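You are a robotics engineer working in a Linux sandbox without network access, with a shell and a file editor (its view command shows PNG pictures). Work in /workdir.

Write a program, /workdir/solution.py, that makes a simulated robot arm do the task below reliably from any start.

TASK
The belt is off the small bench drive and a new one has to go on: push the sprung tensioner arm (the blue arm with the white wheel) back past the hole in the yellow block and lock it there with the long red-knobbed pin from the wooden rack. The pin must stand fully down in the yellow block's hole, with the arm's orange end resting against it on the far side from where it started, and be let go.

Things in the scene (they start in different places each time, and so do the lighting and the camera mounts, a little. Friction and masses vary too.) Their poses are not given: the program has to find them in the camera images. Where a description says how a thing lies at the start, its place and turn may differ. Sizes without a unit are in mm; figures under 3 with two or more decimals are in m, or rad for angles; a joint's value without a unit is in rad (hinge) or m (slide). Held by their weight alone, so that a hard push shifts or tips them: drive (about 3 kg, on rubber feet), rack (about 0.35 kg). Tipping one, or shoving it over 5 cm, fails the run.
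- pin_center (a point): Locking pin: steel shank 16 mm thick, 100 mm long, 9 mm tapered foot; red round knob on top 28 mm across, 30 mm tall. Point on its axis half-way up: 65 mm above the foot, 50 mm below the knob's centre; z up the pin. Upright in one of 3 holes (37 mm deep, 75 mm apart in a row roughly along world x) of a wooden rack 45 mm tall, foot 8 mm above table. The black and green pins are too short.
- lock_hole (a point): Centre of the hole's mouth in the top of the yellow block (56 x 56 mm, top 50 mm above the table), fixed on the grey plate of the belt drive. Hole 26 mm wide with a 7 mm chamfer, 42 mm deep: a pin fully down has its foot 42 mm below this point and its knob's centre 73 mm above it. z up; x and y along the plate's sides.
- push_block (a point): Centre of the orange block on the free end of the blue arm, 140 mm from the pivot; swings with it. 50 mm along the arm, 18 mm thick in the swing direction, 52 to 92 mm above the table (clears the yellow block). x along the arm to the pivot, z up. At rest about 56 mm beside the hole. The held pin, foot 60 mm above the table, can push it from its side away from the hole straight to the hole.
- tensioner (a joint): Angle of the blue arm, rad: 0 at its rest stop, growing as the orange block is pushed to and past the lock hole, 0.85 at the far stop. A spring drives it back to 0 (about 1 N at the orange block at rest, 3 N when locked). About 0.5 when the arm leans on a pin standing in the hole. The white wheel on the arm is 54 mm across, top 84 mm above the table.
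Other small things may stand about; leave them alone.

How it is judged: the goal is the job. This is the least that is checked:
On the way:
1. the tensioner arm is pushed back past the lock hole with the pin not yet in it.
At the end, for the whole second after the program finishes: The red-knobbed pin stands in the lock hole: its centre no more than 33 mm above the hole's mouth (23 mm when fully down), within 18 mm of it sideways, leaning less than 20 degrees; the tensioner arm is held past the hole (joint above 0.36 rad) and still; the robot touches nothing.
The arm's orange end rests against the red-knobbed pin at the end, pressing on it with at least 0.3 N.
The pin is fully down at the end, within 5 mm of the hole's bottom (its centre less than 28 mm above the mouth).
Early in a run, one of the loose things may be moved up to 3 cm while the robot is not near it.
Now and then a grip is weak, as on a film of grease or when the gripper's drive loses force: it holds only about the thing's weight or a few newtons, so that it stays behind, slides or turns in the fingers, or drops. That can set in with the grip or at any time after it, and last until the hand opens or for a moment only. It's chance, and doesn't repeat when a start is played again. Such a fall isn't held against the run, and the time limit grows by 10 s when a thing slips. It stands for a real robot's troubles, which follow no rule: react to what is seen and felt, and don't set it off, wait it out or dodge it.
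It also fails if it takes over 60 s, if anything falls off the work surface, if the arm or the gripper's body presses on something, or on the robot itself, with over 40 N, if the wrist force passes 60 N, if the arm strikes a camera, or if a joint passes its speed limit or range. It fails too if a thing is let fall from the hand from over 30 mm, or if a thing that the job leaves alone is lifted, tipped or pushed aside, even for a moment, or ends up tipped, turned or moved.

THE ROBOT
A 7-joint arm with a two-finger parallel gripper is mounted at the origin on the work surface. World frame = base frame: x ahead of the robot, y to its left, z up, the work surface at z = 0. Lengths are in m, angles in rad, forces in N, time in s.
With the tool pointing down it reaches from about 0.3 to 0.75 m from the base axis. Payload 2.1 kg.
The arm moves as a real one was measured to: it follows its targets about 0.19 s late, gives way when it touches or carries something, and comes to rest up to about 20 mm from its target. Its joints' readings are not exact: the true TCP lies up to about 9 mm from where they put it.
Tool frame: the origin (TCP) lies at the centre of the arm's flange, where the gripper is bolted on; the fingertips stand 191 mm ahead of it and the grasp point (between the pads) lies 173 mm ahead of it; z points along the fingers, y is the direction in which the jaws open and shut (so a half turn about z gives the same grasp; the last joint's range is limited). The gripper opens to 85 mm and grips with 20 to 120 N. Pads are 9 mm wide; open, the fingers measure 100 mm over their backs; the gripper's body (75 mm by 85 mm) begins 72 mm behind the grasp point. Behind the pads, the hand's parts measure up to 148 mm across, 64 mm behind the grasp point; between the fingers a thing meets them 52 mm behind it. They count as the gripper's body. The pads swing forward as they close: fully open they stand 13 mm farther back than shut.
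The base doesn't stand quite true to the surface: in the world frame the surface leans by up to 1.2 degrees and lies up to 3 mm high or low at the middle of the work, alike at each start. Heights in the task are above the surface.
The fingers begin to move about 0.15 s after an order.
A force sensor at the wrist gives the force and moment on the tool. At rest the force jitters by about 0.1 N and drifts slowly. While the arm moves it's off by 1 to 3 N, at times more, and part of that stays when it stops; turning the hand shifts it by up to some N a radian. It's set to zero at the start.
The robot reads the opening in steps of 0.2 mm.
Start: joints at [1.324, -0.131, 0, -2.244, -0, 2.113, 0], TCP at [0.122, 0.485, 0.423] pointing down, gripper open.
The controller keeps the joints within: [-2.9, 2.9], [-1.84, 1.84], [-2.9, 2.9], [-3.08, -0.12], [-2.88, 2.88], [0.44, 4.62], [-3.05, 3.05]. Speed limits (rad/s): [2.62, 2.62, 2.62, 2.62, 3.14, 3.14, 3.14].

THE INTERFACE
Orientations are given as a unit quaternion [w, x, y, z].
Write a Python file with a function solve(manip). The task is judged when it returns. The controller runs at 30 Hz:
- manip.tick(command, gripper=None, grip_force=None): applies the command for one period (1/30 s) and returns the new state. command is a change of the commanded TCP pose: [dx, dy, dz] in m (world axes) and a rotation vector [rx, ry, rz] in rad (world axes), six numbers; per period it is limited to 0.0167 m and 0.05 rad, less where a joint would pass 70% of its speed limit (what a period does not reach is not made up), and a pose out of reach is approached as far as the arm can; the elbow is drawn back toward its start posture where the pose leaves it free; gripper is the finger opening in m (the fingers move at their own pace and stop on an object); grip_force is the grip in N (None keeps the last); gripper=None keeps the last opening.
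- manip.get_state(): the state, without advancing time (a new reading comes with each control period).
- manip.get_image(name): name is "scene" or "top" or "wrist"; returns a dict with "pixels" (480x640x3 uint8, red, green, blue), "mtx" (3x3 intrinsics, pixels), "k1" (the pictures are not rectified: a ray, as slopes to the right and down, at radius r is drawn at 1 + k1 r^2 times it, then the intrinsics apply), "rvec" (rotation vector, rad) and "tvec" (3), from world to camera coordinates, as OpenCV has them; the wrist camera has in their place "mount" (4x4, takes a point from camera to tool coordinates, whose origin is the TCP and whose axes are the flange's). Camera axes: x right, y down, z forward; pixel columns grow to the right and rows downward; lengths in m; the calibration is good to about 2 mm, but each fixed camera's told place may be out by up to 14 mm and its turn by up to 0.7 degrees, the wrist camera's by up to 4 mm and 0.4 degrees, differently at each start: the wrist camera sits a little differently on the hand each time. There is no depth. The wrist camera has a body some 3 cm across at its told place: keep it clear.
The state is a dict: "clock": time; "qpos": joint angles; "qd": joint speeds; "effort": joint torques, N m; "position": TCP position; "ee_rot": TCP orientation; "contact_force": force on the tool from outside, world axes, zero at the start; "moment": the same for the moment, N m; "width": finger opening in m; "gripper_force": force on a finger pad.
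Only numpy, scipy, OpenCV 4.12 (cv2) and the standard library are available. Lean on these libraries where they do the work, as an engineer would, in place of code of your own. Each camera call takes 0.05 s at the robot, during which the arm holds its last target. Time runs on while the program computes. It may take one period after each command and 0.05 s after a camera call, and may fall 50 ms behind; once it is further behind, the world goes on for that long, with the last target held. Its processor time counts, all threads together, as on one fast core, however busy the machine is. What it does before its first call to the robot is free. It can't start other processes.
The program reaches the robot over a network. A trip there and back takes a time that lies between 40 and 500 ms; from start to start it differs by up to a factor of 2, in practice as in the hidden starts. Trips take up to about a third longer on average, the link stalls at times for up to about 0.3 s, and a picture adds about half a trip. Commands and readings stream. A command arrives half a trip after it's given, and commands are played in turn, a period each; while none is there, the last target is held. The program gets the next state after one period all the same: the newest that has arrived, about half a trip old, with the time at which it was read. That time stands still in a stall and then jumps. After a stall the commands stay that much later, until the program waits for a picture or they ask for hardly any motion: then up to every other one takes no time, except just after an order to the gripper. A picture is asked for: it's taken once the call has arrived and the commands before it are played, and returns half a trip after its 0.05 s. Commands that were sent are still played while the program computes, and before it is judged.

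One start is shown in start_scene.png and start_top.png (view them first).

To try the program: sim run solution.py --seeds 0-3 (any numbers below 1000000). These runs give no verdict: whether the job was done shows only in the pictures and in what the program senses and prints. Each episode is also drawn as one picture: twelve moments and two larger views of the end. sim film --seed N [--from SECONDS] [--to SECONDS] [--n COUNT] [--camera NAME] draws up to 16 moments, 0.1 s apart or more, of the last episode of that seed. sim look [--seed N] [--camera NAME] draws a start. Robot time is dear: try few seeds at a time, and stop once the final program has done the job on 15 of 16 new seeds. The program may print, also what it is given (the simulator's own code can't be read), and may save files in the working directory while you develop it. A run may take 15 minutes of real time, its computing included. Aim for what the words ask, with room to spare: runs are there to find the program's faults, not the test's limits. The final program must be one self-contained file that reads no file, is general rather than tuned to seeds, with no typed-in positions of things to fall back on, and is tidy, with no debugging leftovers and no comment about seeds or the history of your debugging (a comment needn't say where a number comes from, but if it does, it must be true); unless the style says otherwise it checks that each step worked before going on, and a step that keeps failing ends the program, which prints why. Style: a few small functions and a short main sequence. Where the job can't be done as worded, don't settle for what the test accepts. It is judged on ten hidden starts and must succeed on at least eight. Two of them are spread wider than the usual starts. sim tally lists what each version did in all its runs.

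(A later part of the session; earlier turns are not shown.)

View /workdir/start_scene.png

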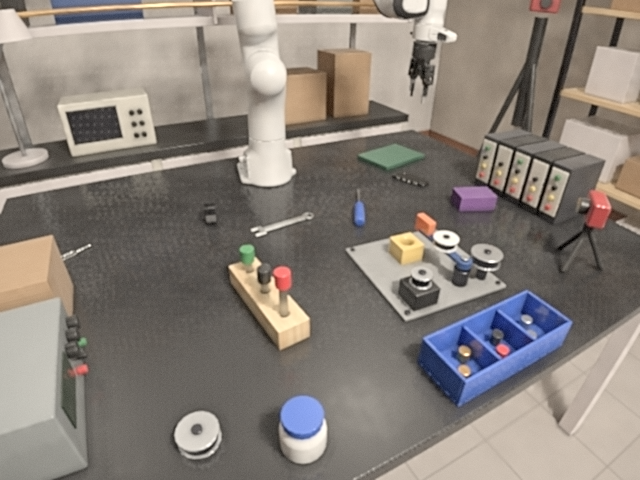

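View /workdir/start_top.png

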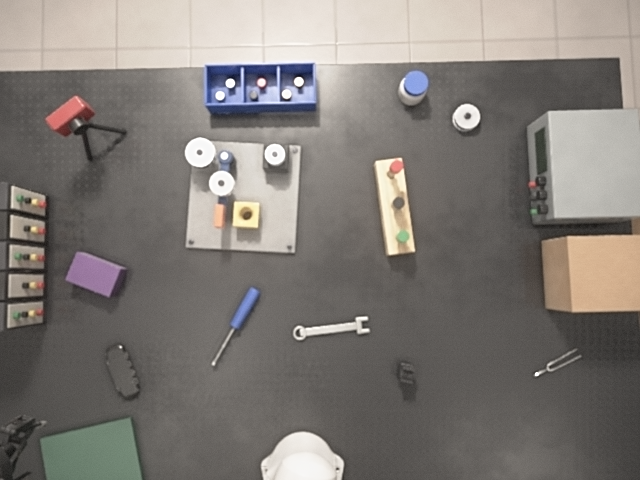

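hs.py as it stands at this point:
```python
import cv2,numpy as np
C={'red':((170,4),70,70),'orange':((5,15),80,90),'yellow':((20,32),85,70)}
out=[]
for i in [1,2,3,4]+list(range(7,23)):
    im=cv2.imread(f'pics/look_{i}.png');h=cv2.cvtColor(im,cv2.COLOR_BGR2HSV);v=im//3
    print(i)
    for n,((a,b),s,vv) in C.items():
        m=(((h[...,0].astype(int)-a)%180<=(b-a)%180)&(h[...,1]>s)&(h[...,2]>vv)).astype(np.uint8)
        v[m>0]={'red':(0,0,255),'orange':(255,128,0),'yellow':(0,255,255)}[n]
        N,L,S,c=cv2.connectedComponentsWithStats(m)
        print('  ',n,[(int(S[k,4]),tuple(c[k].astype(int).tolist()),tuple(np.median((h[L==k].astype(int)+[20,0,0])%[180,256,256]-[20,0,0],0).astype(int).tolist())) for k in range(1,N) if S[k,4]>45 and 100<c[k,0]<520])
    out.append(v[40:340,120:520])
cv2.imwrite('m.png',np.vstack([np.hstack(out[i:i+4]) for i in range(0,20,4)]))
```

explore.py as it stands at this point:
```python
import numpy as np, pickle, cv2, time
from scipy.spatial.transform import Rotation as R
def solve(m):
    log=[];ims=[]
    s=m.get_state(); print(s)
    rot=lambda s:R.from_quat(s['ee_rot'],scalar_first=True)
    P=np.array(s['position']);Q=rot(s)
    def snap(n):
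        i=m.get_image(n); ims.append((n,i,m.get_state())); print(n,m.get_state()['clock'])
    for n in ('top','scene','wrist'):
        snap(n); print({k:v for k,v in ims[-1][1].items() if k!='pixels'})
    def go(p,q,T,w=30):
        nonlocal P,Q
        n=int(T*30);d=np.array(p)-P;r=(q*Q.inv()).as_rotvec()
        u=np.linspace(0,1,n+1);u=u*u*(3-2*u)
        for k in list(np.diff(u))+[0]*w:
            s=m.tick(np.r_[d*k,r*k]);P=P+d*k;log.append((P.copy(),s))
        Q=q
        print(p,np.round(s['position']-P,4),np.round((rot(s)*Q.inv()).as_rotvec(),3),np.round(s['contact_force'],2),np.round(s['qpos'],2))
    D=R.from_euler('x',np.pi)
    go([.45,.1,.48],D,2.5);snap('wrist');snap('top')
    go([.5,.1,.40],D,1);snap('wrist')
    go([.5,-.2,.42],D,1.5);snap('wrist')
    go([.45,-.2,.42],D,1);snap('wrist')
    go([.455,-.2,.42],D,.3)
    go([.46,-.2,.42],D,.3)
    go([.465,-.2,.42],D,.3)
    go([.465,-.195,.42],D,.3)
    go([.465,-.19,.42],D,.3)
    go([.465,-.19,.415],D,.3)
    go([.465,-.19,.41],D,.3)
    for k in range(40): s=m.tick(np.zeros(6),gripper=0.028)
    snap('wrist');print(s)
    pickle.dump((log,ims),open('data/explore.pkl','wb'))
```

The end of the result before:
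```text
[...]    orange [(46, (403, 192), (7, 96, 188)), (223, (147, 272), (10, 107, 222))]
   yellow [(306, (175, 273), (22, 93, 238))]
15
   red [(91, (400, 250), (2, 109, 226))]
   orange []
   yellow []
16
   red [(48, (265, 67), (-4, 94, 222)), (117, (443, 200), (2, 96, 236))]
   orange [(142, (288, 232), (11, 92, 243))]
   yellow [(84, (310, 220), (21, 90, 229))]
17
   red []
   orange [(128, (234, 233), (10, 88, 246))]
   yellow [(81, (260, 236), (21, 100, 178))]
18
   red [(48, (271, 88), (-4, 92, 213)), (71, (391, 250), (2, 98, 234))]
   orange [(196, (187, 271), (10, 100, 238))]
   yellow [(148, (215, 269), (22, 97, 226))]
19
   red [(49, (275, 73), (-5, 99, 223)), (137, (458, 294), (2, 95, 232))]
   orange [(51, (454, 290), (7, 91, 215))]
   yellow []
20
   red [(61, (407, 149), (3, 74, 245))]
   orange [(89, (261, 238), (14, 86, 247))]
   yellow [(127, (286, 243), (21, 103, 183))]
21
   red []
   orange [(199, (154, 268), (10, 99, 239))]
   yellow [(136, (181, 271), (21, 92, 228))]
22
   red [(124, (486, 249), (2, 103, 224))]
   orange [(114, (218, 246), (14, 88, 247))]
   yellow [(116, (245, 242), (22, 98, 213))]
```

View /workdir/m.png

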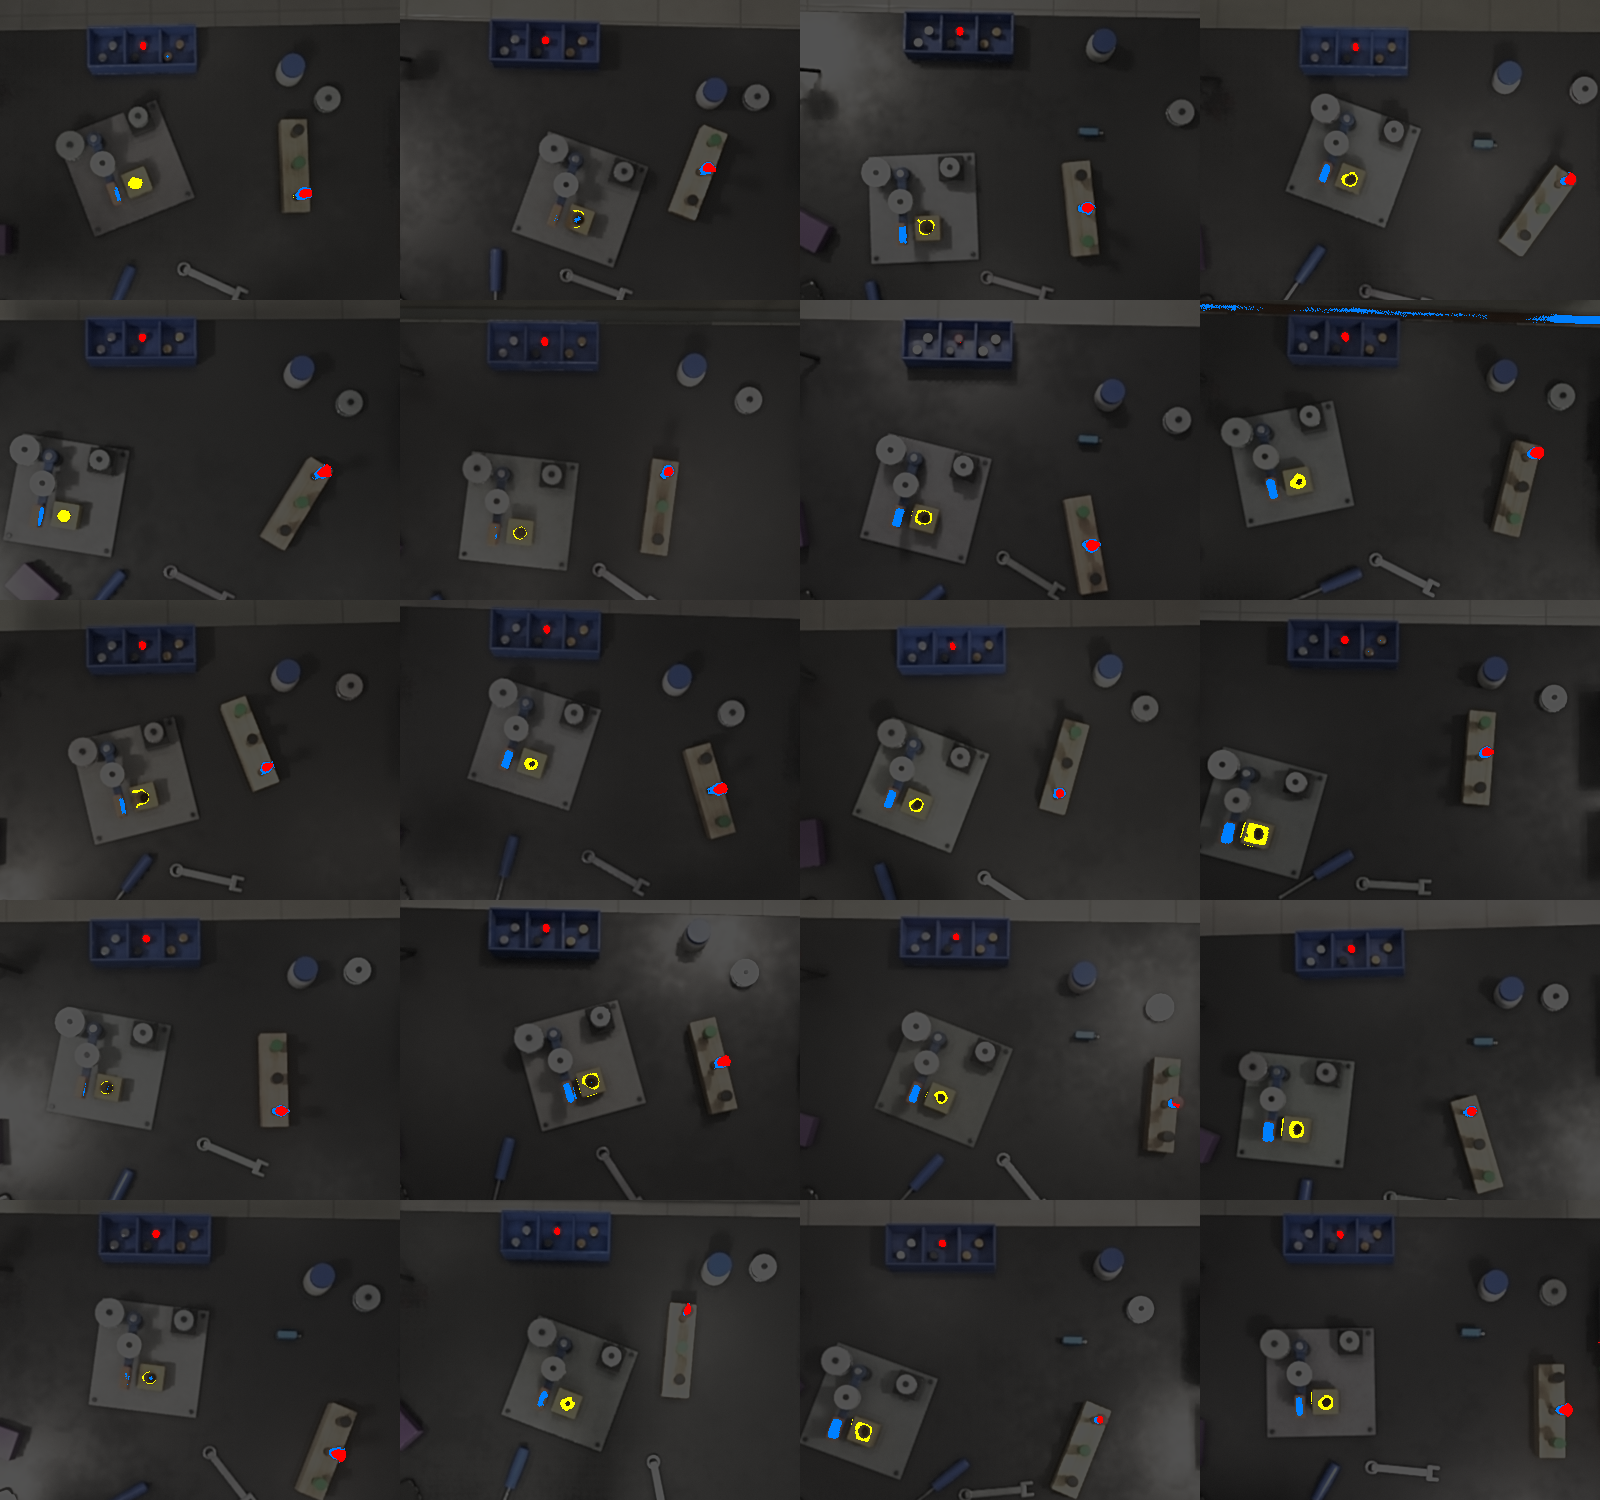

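```bash
cd /workdir; cat > hs.py <<'E'
import cv2,numpy as np,pickle
from scipy import ndimage as nd
def rep(im,s,w,lo=18):
    lab=cv2.GaussianBlur(cv2.cvtColor(im.astype(np.float32)/255,cv2.COLOR_BGR2Lab),(0,0),s)
    c=np.hypot(lab[...,1],lab[...,2]);h=np.degrees(np.arctan2(lab[...,2],lab[...,1]))
    c=c*((h>-10)&(h<115))
    pk=np.argwhere((c==nd.maximum_filter(c,w))&(c>lo))
    print('  ',' '.join(f'({x},{y}) h{h[y,x]:.0f} c{c[y,x]:.0f}' for y,x in pk if 100<x<520))
for i in [1,2,3,4]+list(range(7,23)):
    rep(cv2.imread(f'pics/look_{i}.png'),2,19,23)
log,ims=pickle.load(open('data/explore.pkl','rb'))
for k in (5,6,8): rep(ims[k][1]['pixels'][...,::-1],2,25)
E
python3 hs.py
```

```text
   (263,85) h8 c32 (250,221) h94 c34 (424,233) h29 c38 (235,235) h72 c26
   (265,80) h11 c31 (428,207) h28 c43 (296,251) h85 c30 (275,254) h75 c25 (291,263) h76 c30
   (279,71) h14 c29 (407,247) h28 c42 (253,262) h90 c30 (242,273) h87 c31 (221,276) h66 c26
   (275,86) h6 c33 (101,102) h28 c47 (244,214) h57 c29 (490,219) h27 c30 (262,220) h91 c32
   (262,77) h11 c33 (444,212) h27 c43 (160,252) h61 c24 (180,255) h90 c33
   (264,81) h11 c33 (388,211) h29 c33 (234,273) h87 c29 (213,274) h76 c25
   (216,260) h63 c28 (236,261) h90 c32 (249,265) h94 c30 (412,285) h27 c45
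   (265,76) h14 c32 (456,192) h27 c41 (211,223) h94 c34 (191,225) h64 c30 (224,225) h95 c32
   (262,85) h14 c30 (386,207) h30 c41 (256,232) h85 c33 (240,245) h71 c26
   (266,69) h9 c28 (247,198) h96 c31 (225,202) h60 c27 (438,228) h28 c35
   (272,85) h3 c31 (379,233) h30 c36 (210,237) h66 c28 (230,244) h90 c33
   (264,79) h12 c30 (406,192) h28 c37 (185,269) h91 c32 (147,275) h54 c34 (170,278) h91 c34
   (266,78) h10 c32 (223,221) h89 c26 (221,232) h89 c26 (400,250) h28 c40
   (265,68) h11 c32 (442,202) h28 c36 (315,214) h89 c31 (303,218) h90 c31 (318,227) h91 c31 (289,234) h56 c29
   (276,76) h4 c29 (254,233) h95 c30 (233,236) h55 c27 (494,244) h34 c24
   (271,88) h11 c30 (391,251) h28 c35 (188,270) h53 c33 (210,272) h92 c34
   (276,73) h11 c35 (264,212) h90 c28 (245,216) h64 c24 (276,223) h96 c26 (457,293) h28 c36
   (276,70) h3 c31 (406,151) h31 c25 (263,235) h67 c26 (294,239) h97 c32 (280,242) h96 c31
   (262,83) h10 c28 (419,259) h31 c26 (178,265) h89 c32 (192,268) h90 c30 (154,271) h52 c32
   (260,74) h7 c27 (239,244) h93 c33 (219,245) h67 c28 (251,246) h92 c32 (485,249) h28 c39
   (340,283) h54 c45 (302,292) h93 c45 (354,308) h54 c45 (281,321) h92 c49 (398,328) h91 c27
   (235,205) h88 c23 (207,206) h88 c23 (203,249) h30 c59 (185,271) h28 c58 (249,294) h85 c25 (213,304) h114 c26 (234,318) h115 c26 (222,341) h113 c26 (249,386) h87 c24
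   (196,247) h88 c24 (224,255) h88 c24 (229,292) h88 c24 (189,299) h30 c63 (170,322) h28 c61 (247,389) h87 c22
```

```bash
cd /workdir; cat > solution.py <<'E'
"""Lock the belt drive's tensioner arm with the red-knobbed pin."""
from itertools import product

import cv2
import numpy as np
from scipy import ndimage
from scipy.optimize import least_squares
from scipy.spatial import ConvexHull
from scipy.spatial.transform import Rotation

DT = 1 / 30
X, Y, UP = np.eye(3)
GRASP = np.array([0, 0, 0.173])
OPEN, GRIP_FORCE = 0.085, 90

KNOB_WIDTH, KNOB_TO_FOOT, KNOB_Z = 0.028, 0.115, 0.123
HOLE_Z, HOLE_DEPTH, BLOCK_Z = 0.050, 0.042, 0.072
CARRY_Z, PUSH_Z = 0.125, 0.064

RED, ORANGE, YELLOW, WOOD = (12, 43), (44, 76), (80, 108), (55, 105)


class StepFailed(Exception):
    pass


def unit(v):
    return v / np.linalg.norm(v)


def box(x, y, z):
    return np.array(list(product(x, y, z)))


RING = np.exp(2j * np.pi * np.arange(32) / 32) * KNOB_WIDTH / 2
KNOB = np.array([(c.real, c.imag, z) for c in RING for z in (-0.015, 0.015)])
LOCK = box((-0.028, 0.028), (-0.028, 0.028), (-HOLE_DEPTH, 0))
BLOCK = box((-0.025, 0.025), (-0.009, 0.009), (-0.020, 0.020))


def facing_down(yaw):
    return Rotation.from_euler("xz", [np.pi, yaw])


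class Arm:
    def __init__(self, manip):
        self.manip = manip
        self.read(manip.get_state())
        self.goal, self.goal_rot = self.point, self.rot
        self.sent, self.sent_rot = self.tcp, self.rot
        self.trim, self.trim_rot = np.zeros(3), np.zeros(3)

    def read(self, state):
        self.state = state
        self.tcp = np.array(state["position"])
        self.rot = Rotation.from_quat(state["ee_rot"], scalar_first=True)
        self.point = self.tcp + self.rot.apply(GRASP)
        self.force = np.array(state["contact_force"])
        self.width = state["width"]

    def tick(self, **grip):
        rot = Rotation.from_rotvec(self.trim_rot) * self.goal_rot
        tcp = self.goal + self.trim - rot.apply(GRASP)
        command = np.r_[tcp - self.sent, (rot * self.sent_rot.inv()).as_rotvec()]
        self.read(self.manip.tick(command, **grip))
        self.sent, self.sent_rot = tcp, rot

    def wait(self, seconds, **grip):
        for _ in range(round(seconds / DT)):
            self.tick(**grip)

    def correct(self, along=np.zeros(3)):
        error = self.goal - self.point
        error -= along * (along @ error)
        turn = (self.goal_rot * self.rot.inv()).as_rotvec()
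        self.trim = np.clip(self.trim + 1.5 * DT * error, -0.025, 0.025)
        self.trim_rot = np.clip(self.trim_rot + 1.0 * DT * turn, -0.05, 0.05)
        return np.linalg.norm(error)

    def move(self, point, rot=None, speed=0.25, straight=False, stop=None):
        start, start_rot = self.goal, self.goal_rot
        turn = np.zeros(3) if rot is None else (rot * start_rot.inv()).as_rotvec()
        seconds = max(np.linalg.norm(point - start) / speed, np.linalg.norm(turn) / 0.7) + 0.25
        ticks = int(seconds / DT)
        pace = np.convolve(np.ones(max(ticks - ticks // 4, 1)), np.ones(ticks // 4 + 1))
        for k, share in enumerate(np.cumsum(pace) / pace.sum()):
            self.goal = start + share * (point - start)
            self.goal_rot = Rotation.from_rotvec(share * turn) * start_rot
            if straight:
                self.correct(unit(point - start))
            self.tick()
            if stop and stop():
                return False
        return True

    def settle(self, tolerance=0.0015, seconds=1.5):
        self.wait(0.45)
        for _ in range(round(seconds / DT)):
            if self.correct() < tolerance and np.abs(self.state["qd"]).max() < 0.02:
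                break
            self.tick()

    def look(self, name="wrist"):
        image = self.manip.get_image(name)
        self.tick()
        return View(image, self)


class View:
    def __init__(self, image, arm):
        self.mtx, self.distortion = np.array(image["mtx"]), np.array([image["k1"], 0, 0, 0])
        if "mount" in image:
            mount = np.array(image["mount"])
            self.rot = arm.rot.as_matrix() @ mount[:3, :3]
            self.eye = arm.tcp + arm.rot.apply(mount[:3, 3])
        else:
            self.rot = Rotation.from_rotvec(np.ravel(image["rvec"])).as_matrix().T
            self.eye = -self.rot @ np.ravel(image["tvec"])
        self.lab = cv2.cvtColor(image["pixels"], cv2.COLOR_RGB2Lab).astype(np.float32) - np.float32([0, 128, 128])

    def project(self, points):
        local = (np.reshape(points, (-1, 3)) - self.eye) @ self.rot
        slopes = local[:, :2] / np.maximum(local[:, 2:], 0.01)
        slopes *= 1 + self.distortion[0] * (slopes ** 2).sum(1, keepdims=True)
        return slopes * self.mtx[0, 0] + self.mtx[:2, 2]

    def at_height(self, pixel, z):
        slopes = cv2.undistortPoints(np.float64([[pixel]]), self.mtx, self.distortion).ravel()
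        ray = self.rot @ np.r_[slopes, 1]
        return self.eye + ray * (z - self.eye[2]) / ray[2]

    def scale(self, point):
        return self.mtx[0, 0] / ((point - self.eye) @ self.rot[:, 2])

    def chroma(self, hues, blur=0.7):
        lab = cv2.GaussianBlur(self.lab, (0, 0), blur)
        chroma, hue = cv2.cartToPolar(lab[..., 1], lab[..., 2], angleInDegrees=True)
        return chroma * ((hue > hues[0]) & (hue < hues[1]))

    def peaks(self, hues, z, blur):
        chroma = self.chroma(hues, blur)
        rows, cols = np.nonzero((chroma == cv2.dilate(chroma, np.ones((21, 21)))) & (chroma > 14))
        found = [(chroma[v, u], self.at_height((u, v), z)) for u, v in zip(cols, rows)]
        return [(c, p) for c, p in found if p[0] > 0.15 and 0.25 < np.hypot(*p[:2]) < 0.82]

    def outline(self, hues, near, radius, level=0.55):
        region = np.zeros(self.lab.shape[:2], np.uint8)
        cv2.circle(region, self.project(near)[0].astype(int).tolist(), int(radius * self.scale(near)), 1, -1)
        chroma = self.chroma(hues) * region
        peak = cv2.blur(chroma, (7, 7)).max()
        if peak < 18:
            raise StepFailed("the expected colour is not in the picture")
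        mask = cv2.morphologyEx(np.uint8(chroma > level * peak), cv2.MORPH_OPEN, np.ones((3, 3)))
        contours, _ = cv2.findContours(mask, cv2.RETR_EXTERNAL, cv2.CHAIN_APPROX_NONE)
        return max(contours, key=cv2.contourArea)[:, 0].astype(float)

    def misfit(self, shape, outline):
        faces = ConvexHull(self.project(shape)).equations
        return (outline @ faces[:, :2].T + faces[:, 2]).max(1) + 0.5


def fit_upright(view, shape, outline, z, yaw=0.0, z_doubt=0.008):
    start = view.at_height(outline.mean(0), z)
    def residuals(p):
        placed = Rotation.from_euler("z", p[3]).apply(shape) + p[:3]
        misfit = view.misfit(placed, outline)
        return np.r_[misfit, 3 * (p[2] - z) / z_doubt, p[3] - yaw]
    p = np.r_[start, yaw]
    for f in (4, 0.8):
        p = least_squares(residuals, p, loss="cauchy", f_scale=f, x_scale=[.001, .001, .003, .03], max_nfev=20).x
    return p[:3], p[3], np.mean(np.abs(residuals(p)) < 1.5)


def survey(top):
    yellows = top.peaks((83, 108), HOLE_Z, 4)
    hole = max(yellows, key=lambda f: f[0])[1]
    oranges = [f for f in top.peaks((45, 80), BLOCK_Z, 1.5) if 0.035 < np.linalg.norm((f[1] - hole)[:2]) < 0.08]
    block = max(oranges, key=lambda f: f[0])[1]
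    wood = cv2.blur(np.float32((top.chroma(WOOD) > 8) & (top.lab[..., 0] > 140)), (25, 25))
    def in_rack(f):
        u, v = top.project(f[1] * [1, 1, 0.35])[0].astype(int).clip(0, (639, 479))
        return f[0] * min(wood[v, u], 0.3)
    knob = max(top.peaks((18, 43), KNOB_Z, 2), key=in_rack)[1]
    return knob, hole, block


def find_knob(view, near, radius):
    knob, _, match = fit_upright(view, KNOB, view.outline(RED, near, radius), near[2])
    print("knob", knob.round(4), match)
    return knob


def find_drive(view, hole, yaw):
    hole, yaw, match = fit_upright(view, LOCK, view.outline(YELLOW, hole, 0.1, 0.65), hole[2], yaw)
    z = hole[2] + BLOCK_Z - HOLE_Z
    block, byaw, bm = fit_upright(view, BLOCK, view.outline(ORANGE, hole, 0.1), z, yaw, 0.001)
    print("hole", hole.round(4), yaw, match, "block", block.round(4), byaw, bm, np.linalg.norm((hole-block)[:2]))
    return hole, block, yaw


def solve(manip):
    arm = Arm(manip)
    knob, hole, block = survey(arm.look("top"))
    print(knob, hole, block)
    push = unit((hole - block) * [1, 1, 0])
    yaw = np.arctan2(push[0], -push[1])
    rot = facing_down(yaw)
    arm.move(knob + 0.11 * UP + rot.apply(0.03 * X), rot, speed=0.35)
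    arm.wait(0.7)
    knob = find_knob(arm.look(), knob, 0.08)
    arm.move(knob + 0.045 * UP)
    arm.settle(0.003)
    knob = find_knob(arm.look(), knob, 0.04)
    arm.move(knob - 0.002 * UP, speed=0.08, straight=True)
    arm.settle(0.001)
    k2 = find_knob(arm.look(), knob, 0.04)
    print("in tool", arm.rot.inv().apply(k2 - arm.point), arm.state["clock"])
    arm.wait(1.0, gripper=0.0, grip_force=GRIP_FORCE)
    print("width", arm.width)
    arm.look()
    arm.move(arm.goal + 0.06 * UP, speed=0.08, straight=True)
    arm.move(arm.goal * [1, 1, 0] + (CARRY_Z + KNOB_TO_FOOT) * UP)
    arm.wait(0.4)
    arm.look()
    arm.move(hole * [1, 1, 0] + (CARRY_Z + KNOB_TO_FOOT) * UP + rot.apply(0.05 * X))
    arm.wait(0.7)
    hole, block, _ = find_drive(arm.look(), hole, yaw)
    push = unit((hole - block) * [1, 1, 0])
    rot = facing_down(np.arctan2(push[0], -push[1]))
    over = hole + (PUSH_Z - HOLE_Z + KNOB_TO_FOOT) * UP
    start = over - 0.09 * push
    arm.move(start + (CARRY_Z - PUSH_Z) * UP, rot)
    arm.settle(0.004)
    arm.move(start, speed=0.1, straight=True)
    arm.settle(0.003)
    arm.look()
    arm.move(over, speed=0.05, straight=True)
    arm.settle()
    arm.look()
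    arm.look("scene")
    zero = arm.force
    arm.move(over - 0.075 * UP, speed=0.035, straight=True, stop=lambda: arm.force[2] - zero[2] > 6)
    print("down", arm.point - over, arm.force - zero)
    arm.goal = arm.point - 0.003 * UP
    arm.wait(0.4)
    print("down", arm.point - over, arm.force - zero)
    arm.look()
    for w in np.linspace(0.028, OPEN, 30):
        arm.tick(gripper=w)
    arm.wait(0.5)
    arm.look()
    arm.move(arm.goal + 0.09 * UP, speed=0.1)
    arm.wait(0.6)
    arm.look()
    arm.look("scene")
E
cat > wrap.py <<'E'

_solve = solve
def solve(manip):
    import pickle, os, time, traceback
    log, ims = [], []
    class M:
        def get_state(s): return manip.get_state()
        def tick(s, c, **k):
            st = manip.tick(c, **k); log.append((np.array(c), k, st)); return st
        def get_image(s, n):
            i = manip.get_image(n); ims.append((n, i, len(log))); return i
    try: _solve(M())
    except Exception: print(traceback.format_exc())
    name = f'data/r{len(os.listdir("data")):03d}.pkl'
    print('saved', name, 'clock', log[-1][2]['clock'])
    pickle.dump((log, ims), open(name, 'wb'))
E
cat > dev.sh <<'E'
cat ${2:-solution.py} wrap.py > dev.py; sim run dev.py --seeds $1
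E
cat > show.py <<'E'
import sys,pickle,cv2,numpy as np
log,ims=pickle.load(open(f'data/r{int(sys.argv[1]):03d}.pkl','rb'))
sel=[int(a) for a in sys.argv[2:]] or range(len(ims))
I=[]
for k in sel:
    n,i,t=ims[k];a=i['pixels'][...,::-1].copy()
    cv2.putText(a,f"{k} t={log[t][2]['clock']:.1f}",(5,25),0,.8,(0,255,0),2);I.append(a)
while len(I)%3:I.append(I[0]*0)
cv2.imwrite('m.png',np.vstack([np.hstack(I[i:i+3]) for i in range(0,len(I),3)]))
E
cat > t.py <<'E'
import pickle,solution as S,numpy as np,time
log,ims=pickle.load(open('data/explore.pkl','rb'))
def V(k):
    a=S.Arm.__new__(S.Arm);a.read(ims[k][2]);return S.View(ims[k][1],a)
t=time.time();k,h,b=S.survey(V(0));print(k,h,b,time.time()-t)
for i in (6,7,8): S.find_knob(V(i),k,.08)
for i in (3,5): t=time.time();S.find_drive(V(i),h,.3);print(time.time()-t)
E
python3 t.py
```

```text
[ 0.50090646 -0.26292954  0.123     ] [0.54217514 0.12531455 0.05      ] [0.50548698 0.15945253 0.072     ] 0.19495940208435059
knob [ 0.5233 -0.2978  0.1113] 0.9262295081967213
knob [ 0.528  -0.2983  0.1066] 0.5982905982905983
knob [ 0.5259 -0.2976  0.1114] 0.992
hole [0.6059 0.0755 0.0288] 0.3733153827992215 0.861271676300578 block [0.5716 0.127  0.0508] 0.36434865960959906 1.0 0.061890193590522884
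0.05843544006347656
hole [0.6004 0.0772 0.0353] 0.3773409132638859 0.8093023255813954 block [0.566  0.1286 0.0572] 0.36836656241769955 1.0 0.06185127439852434
0.05852675437927246
```

```bash
cd /workdir; cat >> t.py <<'E'
import cv2
from scipy.spatial import ConvexHull
def crop(i,hues,near,r,lv):
    v=V(i);o=v.outline(hues,near,r,lv);c=o.mean(0).astype(int)
    a=cv2.resize(ims[i][1]['pixels'][c[1]-50:c[1]+50,c[0]-50:c[0]+50,::-1],None,fx=6,fy=6,interpolation=cv2.INTER_NEAREST)
    for p in o: cv2.circle(a,((p-c+50.5)*6).astype(int).tolist(),1,(255,0,0),-1)
    np.set_printoptions(linewidth=250)
    print(v.lab[c[1],c[0]-45:c[0]-15].T.astype(int) if hues==S.YELLOW else v.lab[c[1],c[0]-30:c[0]+30].T.astype(int))
    return a
cv2.imwrite('m.png',np.hstack([crop(8,S.RED,k,.08,.55),crop(5,S.YELLOW,h,.1,.65),crop(5,S.ORANGE,h,.13,.55)]))
E
python3 t.py
```

View /workdir/m.png

```text
[ 0.50090646 -0.26292954  0.123     ] [0.54217514 0.12531455 0.05      ] [0.50548698 0.15945253 0.072     ] 0.17998862266540527
knob [ 0.5233 -0.2978  0.1113] 0.9262295081967213
knob [ 0.528  -0.2983  0.1066] 0.5982905982905983
knob [ 0.5259 -0.2976  0.1114] 0.992
hole [0.6059 0.0755 0.0288] 0.3733153827992215 0.861271676300578 block [0.5716 0.127  0.0508] 0.36434865960959906 1.0 0.061890193590522884
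0.03609442710876465
hole [0.6004 0.0772 0.0353] 0.3773409132638859 0.8093023255813954 block [0.566  0.1286 0.0572] 0.36836656241769955 1.0 0.06185127439852434
0.037134647369384766
[[103 104 104 103 103  95  95 106 128 148 164 169 167 166 166 167 166 167 168 168 168 164 166 167 168 168 167 168 168 167 168 169 169 168 168 169 168 167 170 172 172 165 144 133 129 127 131 130 133 142 155 176 197 217 227 228 224 221 225 232]
 [  1   0   0   2   3   7  14  23  33  41  47  50  53  53  53  54  54  54  52  52  52  53  53  53  53  52  53  52  52  53  52  52  52  52  51  51  51  51  51  49  50  53  53  52  51  50  47  44  39  34  28  21  15  10   6   3   2   1   0   0]
 [  1   1   1   1   2   3   7  11  16  21  23  26  27  28  28  28  28  28  27  27  27  28  28  28  28  27  28  27  27  28  27  27  27  27  27  27  26  26  26  25  25  28  29  30  30  29  28  27  26  25  24  23  23  23  23  23  24  23  24  23]]
[[163 163 160 155 142 133 126 119 115 111 158 216 234 232 230 229 229 228 229 230 230 229 228 228 226 224 226 227 222 213]
 [  2   1   1   1   1   1   2   0   0   0  -1  -2  -3  -2  -2  -3  -2  -2  -2  -2  -2  -3  -3  -3  -3  -3  -2  -2  -2  -2]
 [  1   2   2   2   2   3   4   6  11  18  25  31  37  41  44  45  45  46  46  46  46  47  47  48  48  48  48  48  47  47]]
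[[194 193 190 172 147 140 143 143 135 124 107  94  99 102  99  98 103 120 149 177 197 200 198 197 198 196 196 196 197 195 197 196 196 197 196 197 197 196 196 196 196 194 195 189 162 158 162 164 162 165 162 165 165 163 167 169 166 168 167 169]
 [ -1  -1  -1   0   1   1   1   1   2   2   2   2   3   3   4   6  10  13  17  21  23  25  26  26  26  27  27  27  26  26  26  26  27  26  26  26  26  26  26  25  23  21  17  14  11   7   5   4   3   2   3   3   2   3   2   3   2   2   2   3]
 [ 39  37  33  30  27  23  20  18  16  14  12   9   7   6   7   9  13  17  23  27  31  33  35  36  35  36  36  36  36  36  36  36  36  36  36  36  36  36  35  33  30  24  18  10   5   1   0   0   1   2   2   2   2   2   2   2   2   2   1   2]]
```

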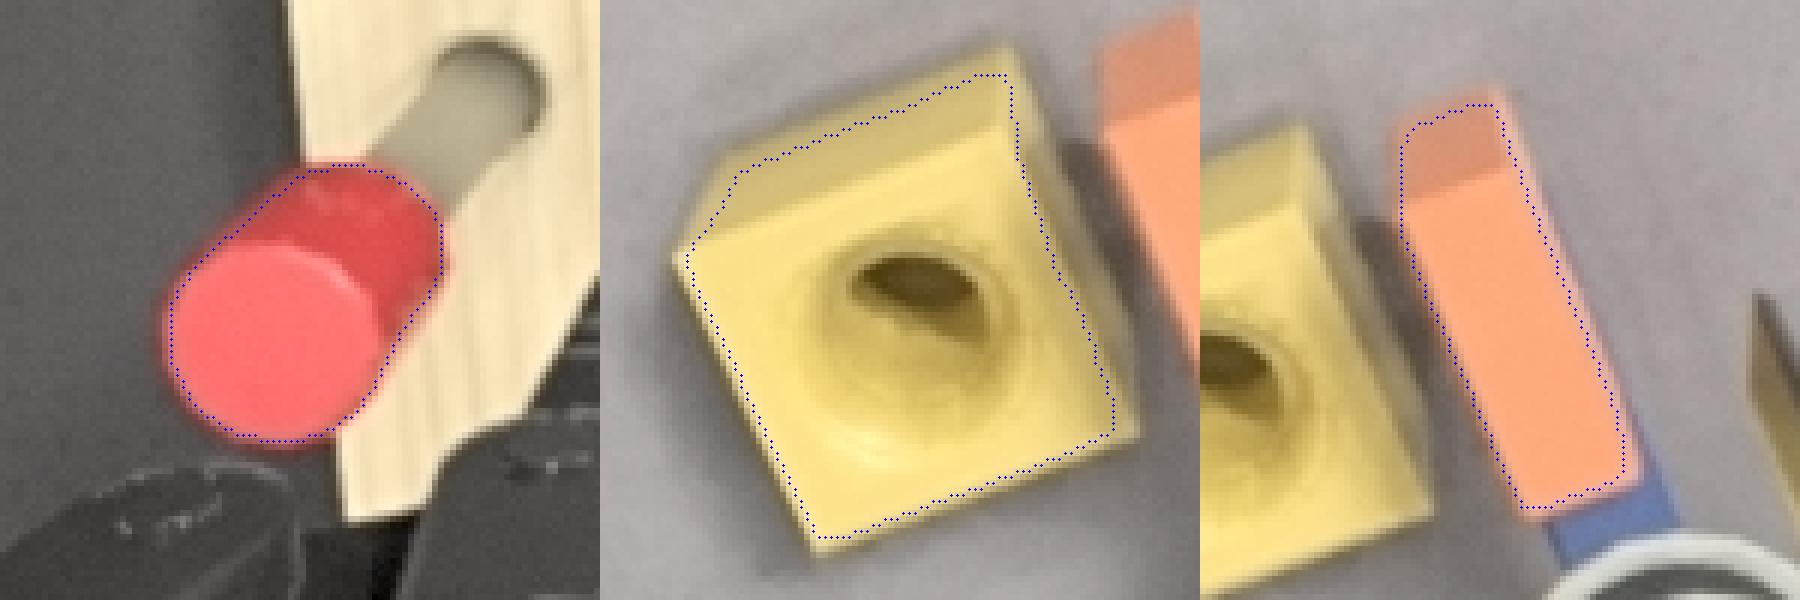

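```bash
cd /workdir; python3 - <<'E'
s=open('solution.py').read()
a=s.index('    def outline(');b=s.index('    def misfit')
s=s[:a]+'''    def outline(self, hues, near, radius):
        region = np.zeros(self.lab.shape[:2], np.uint8)
        cv2.circle(region, self.project(near)[0].astype(int).tolist(), int(radius * self.scale(near)), 1, -1)
        chroma = cv2.blur(self.chroma(hues) * region, (7, 7))
        _, peak, _, seed = cv2.minMaxLoc(chroma)
        if peak < 18:
            raise StepFailed("the expected colour is not in the picture")
        _, a, b = cv2.split(cv2.GaussianBlur(self.lab, (0, 0), 0.7))
        tint, level = (b * (a < 0.3 * b), 0.44) if hues == YELLOW else (a, 0.48)
        mask = np.uint8(tint > level * np.median(tint[chroma > 0.7 * peak]))
        mask = cv2.morphologyEx(mask, cv2.MORPH_OPEN, np.ones((5, 5)))
        contours, _ = cv2.findContours(mask, cv2.RETR_EXTERNAL, cv2.CHAIN_APPROX_NONE)
        return max(contours, key=lambda c: cv2.pointPolygonTest(c, seed, True))[:, 0].astype(float)

'''+s[b:]
s=s.replace("hole, 0.1, 0.65)","hole, 0.1)")
open('solution.py','w').write(s)
E
sed -i 's/near,r,lv);c/near,r);c/; /print(v.lab/d' t.py; python3 t.py
```

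View /workdir/m.png

```text
[ 0.50090646 -0.26292954  0.123     ] [0.54217514 0.12531455 0.05      ] [0.50548698 0.15945253 0.072     ] 0.1863541603088379
knob [ 0.522  -0.2966  0.1151] 0.9274193548387096
knob [ 0.5256 -0.2966  0.1118] 0.6068376068376068
knob [ 0.5238 -0.2961  0.1157] 0.9921259842519685
hole [0.5889 0.0779 0.0602] 0.3586130326862659 0.9518716577540107 block [0.5565 0.1259 0.0821] 0.3732426295371821 0.9847328244274809 0.05791356816365585
0.07607245445251465
hole [0.5885 0.0794 0.058 ] 0.36798045533035145 0.9126637554585153 block [0.56   0.128  0.0707] 0.38086133896476604 0.9939024390243902 0.056373196034168106
0.08735489845275879
```

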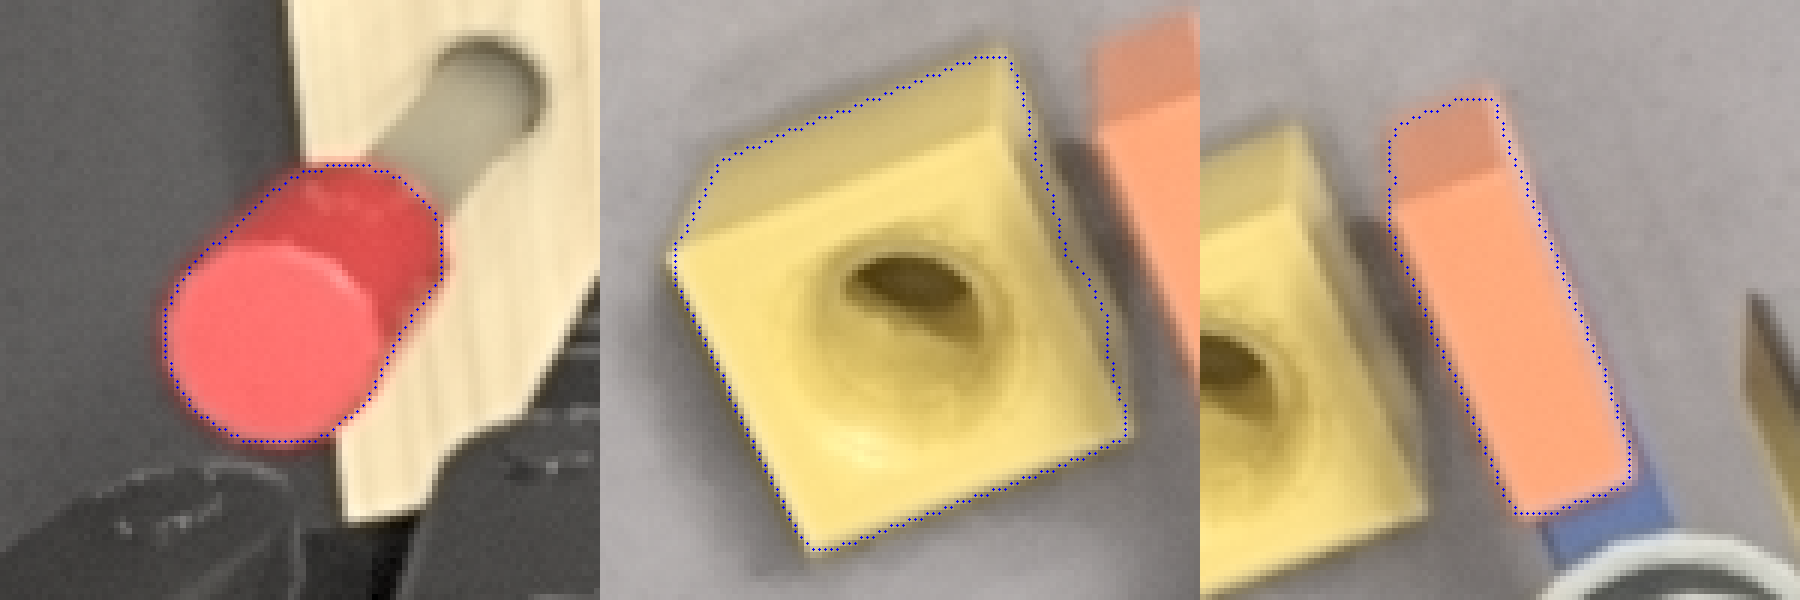

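```bash
cd /workdir; bash dev.sh 0; python3 show.py 1
```

View /workdir/m.png

```text
seed 0: ran (35.13 s, 0.07 s of it while the program computed)
  peaks (forces smoothed over 0.04 s; joint_speed as a share of its limit): {'wrist_N': 3.4, 'joint_speed': 0.28}
  printed:
    [ 0.4515316  -0.15177482  0.123     ] [0.56665873 0.16927597 0.05      ] [0.58300118 0.21078142 0.072     ]
    knob [ 0.454  -0.1663  0.0982] 0.8448275862068966
    knob [ 0.4543 -0.1605  0.1149] 0.7405405405405405
    knob [ 0.4535 -0.1594  0.1186] 0.819327731092437
    in tool [-0.00136934 -0.00076485 -0.00632041] 9.8
    width 0.022348000000000003
    hole [0.5636 0.1313 0.0639] -0.3719003971278333 0.99609375 block [0.5725 0.187  0.0736] -0.37011603051093 0.9941176470588236 0.05644738918080462
    down [ 0.00089301  0.00065981 -0.05396366] [-1.13105811 -0.21964324  0.75846564]
    down [ 0.00168957  0.00148346 -0.07330806] [-0.26416233 -0.20540486  0.32928865]
    saved data/r001.pkl clock 33.675
seed 0 drawn, picture: /workdir/pics/film_2_0.png
1 run
```

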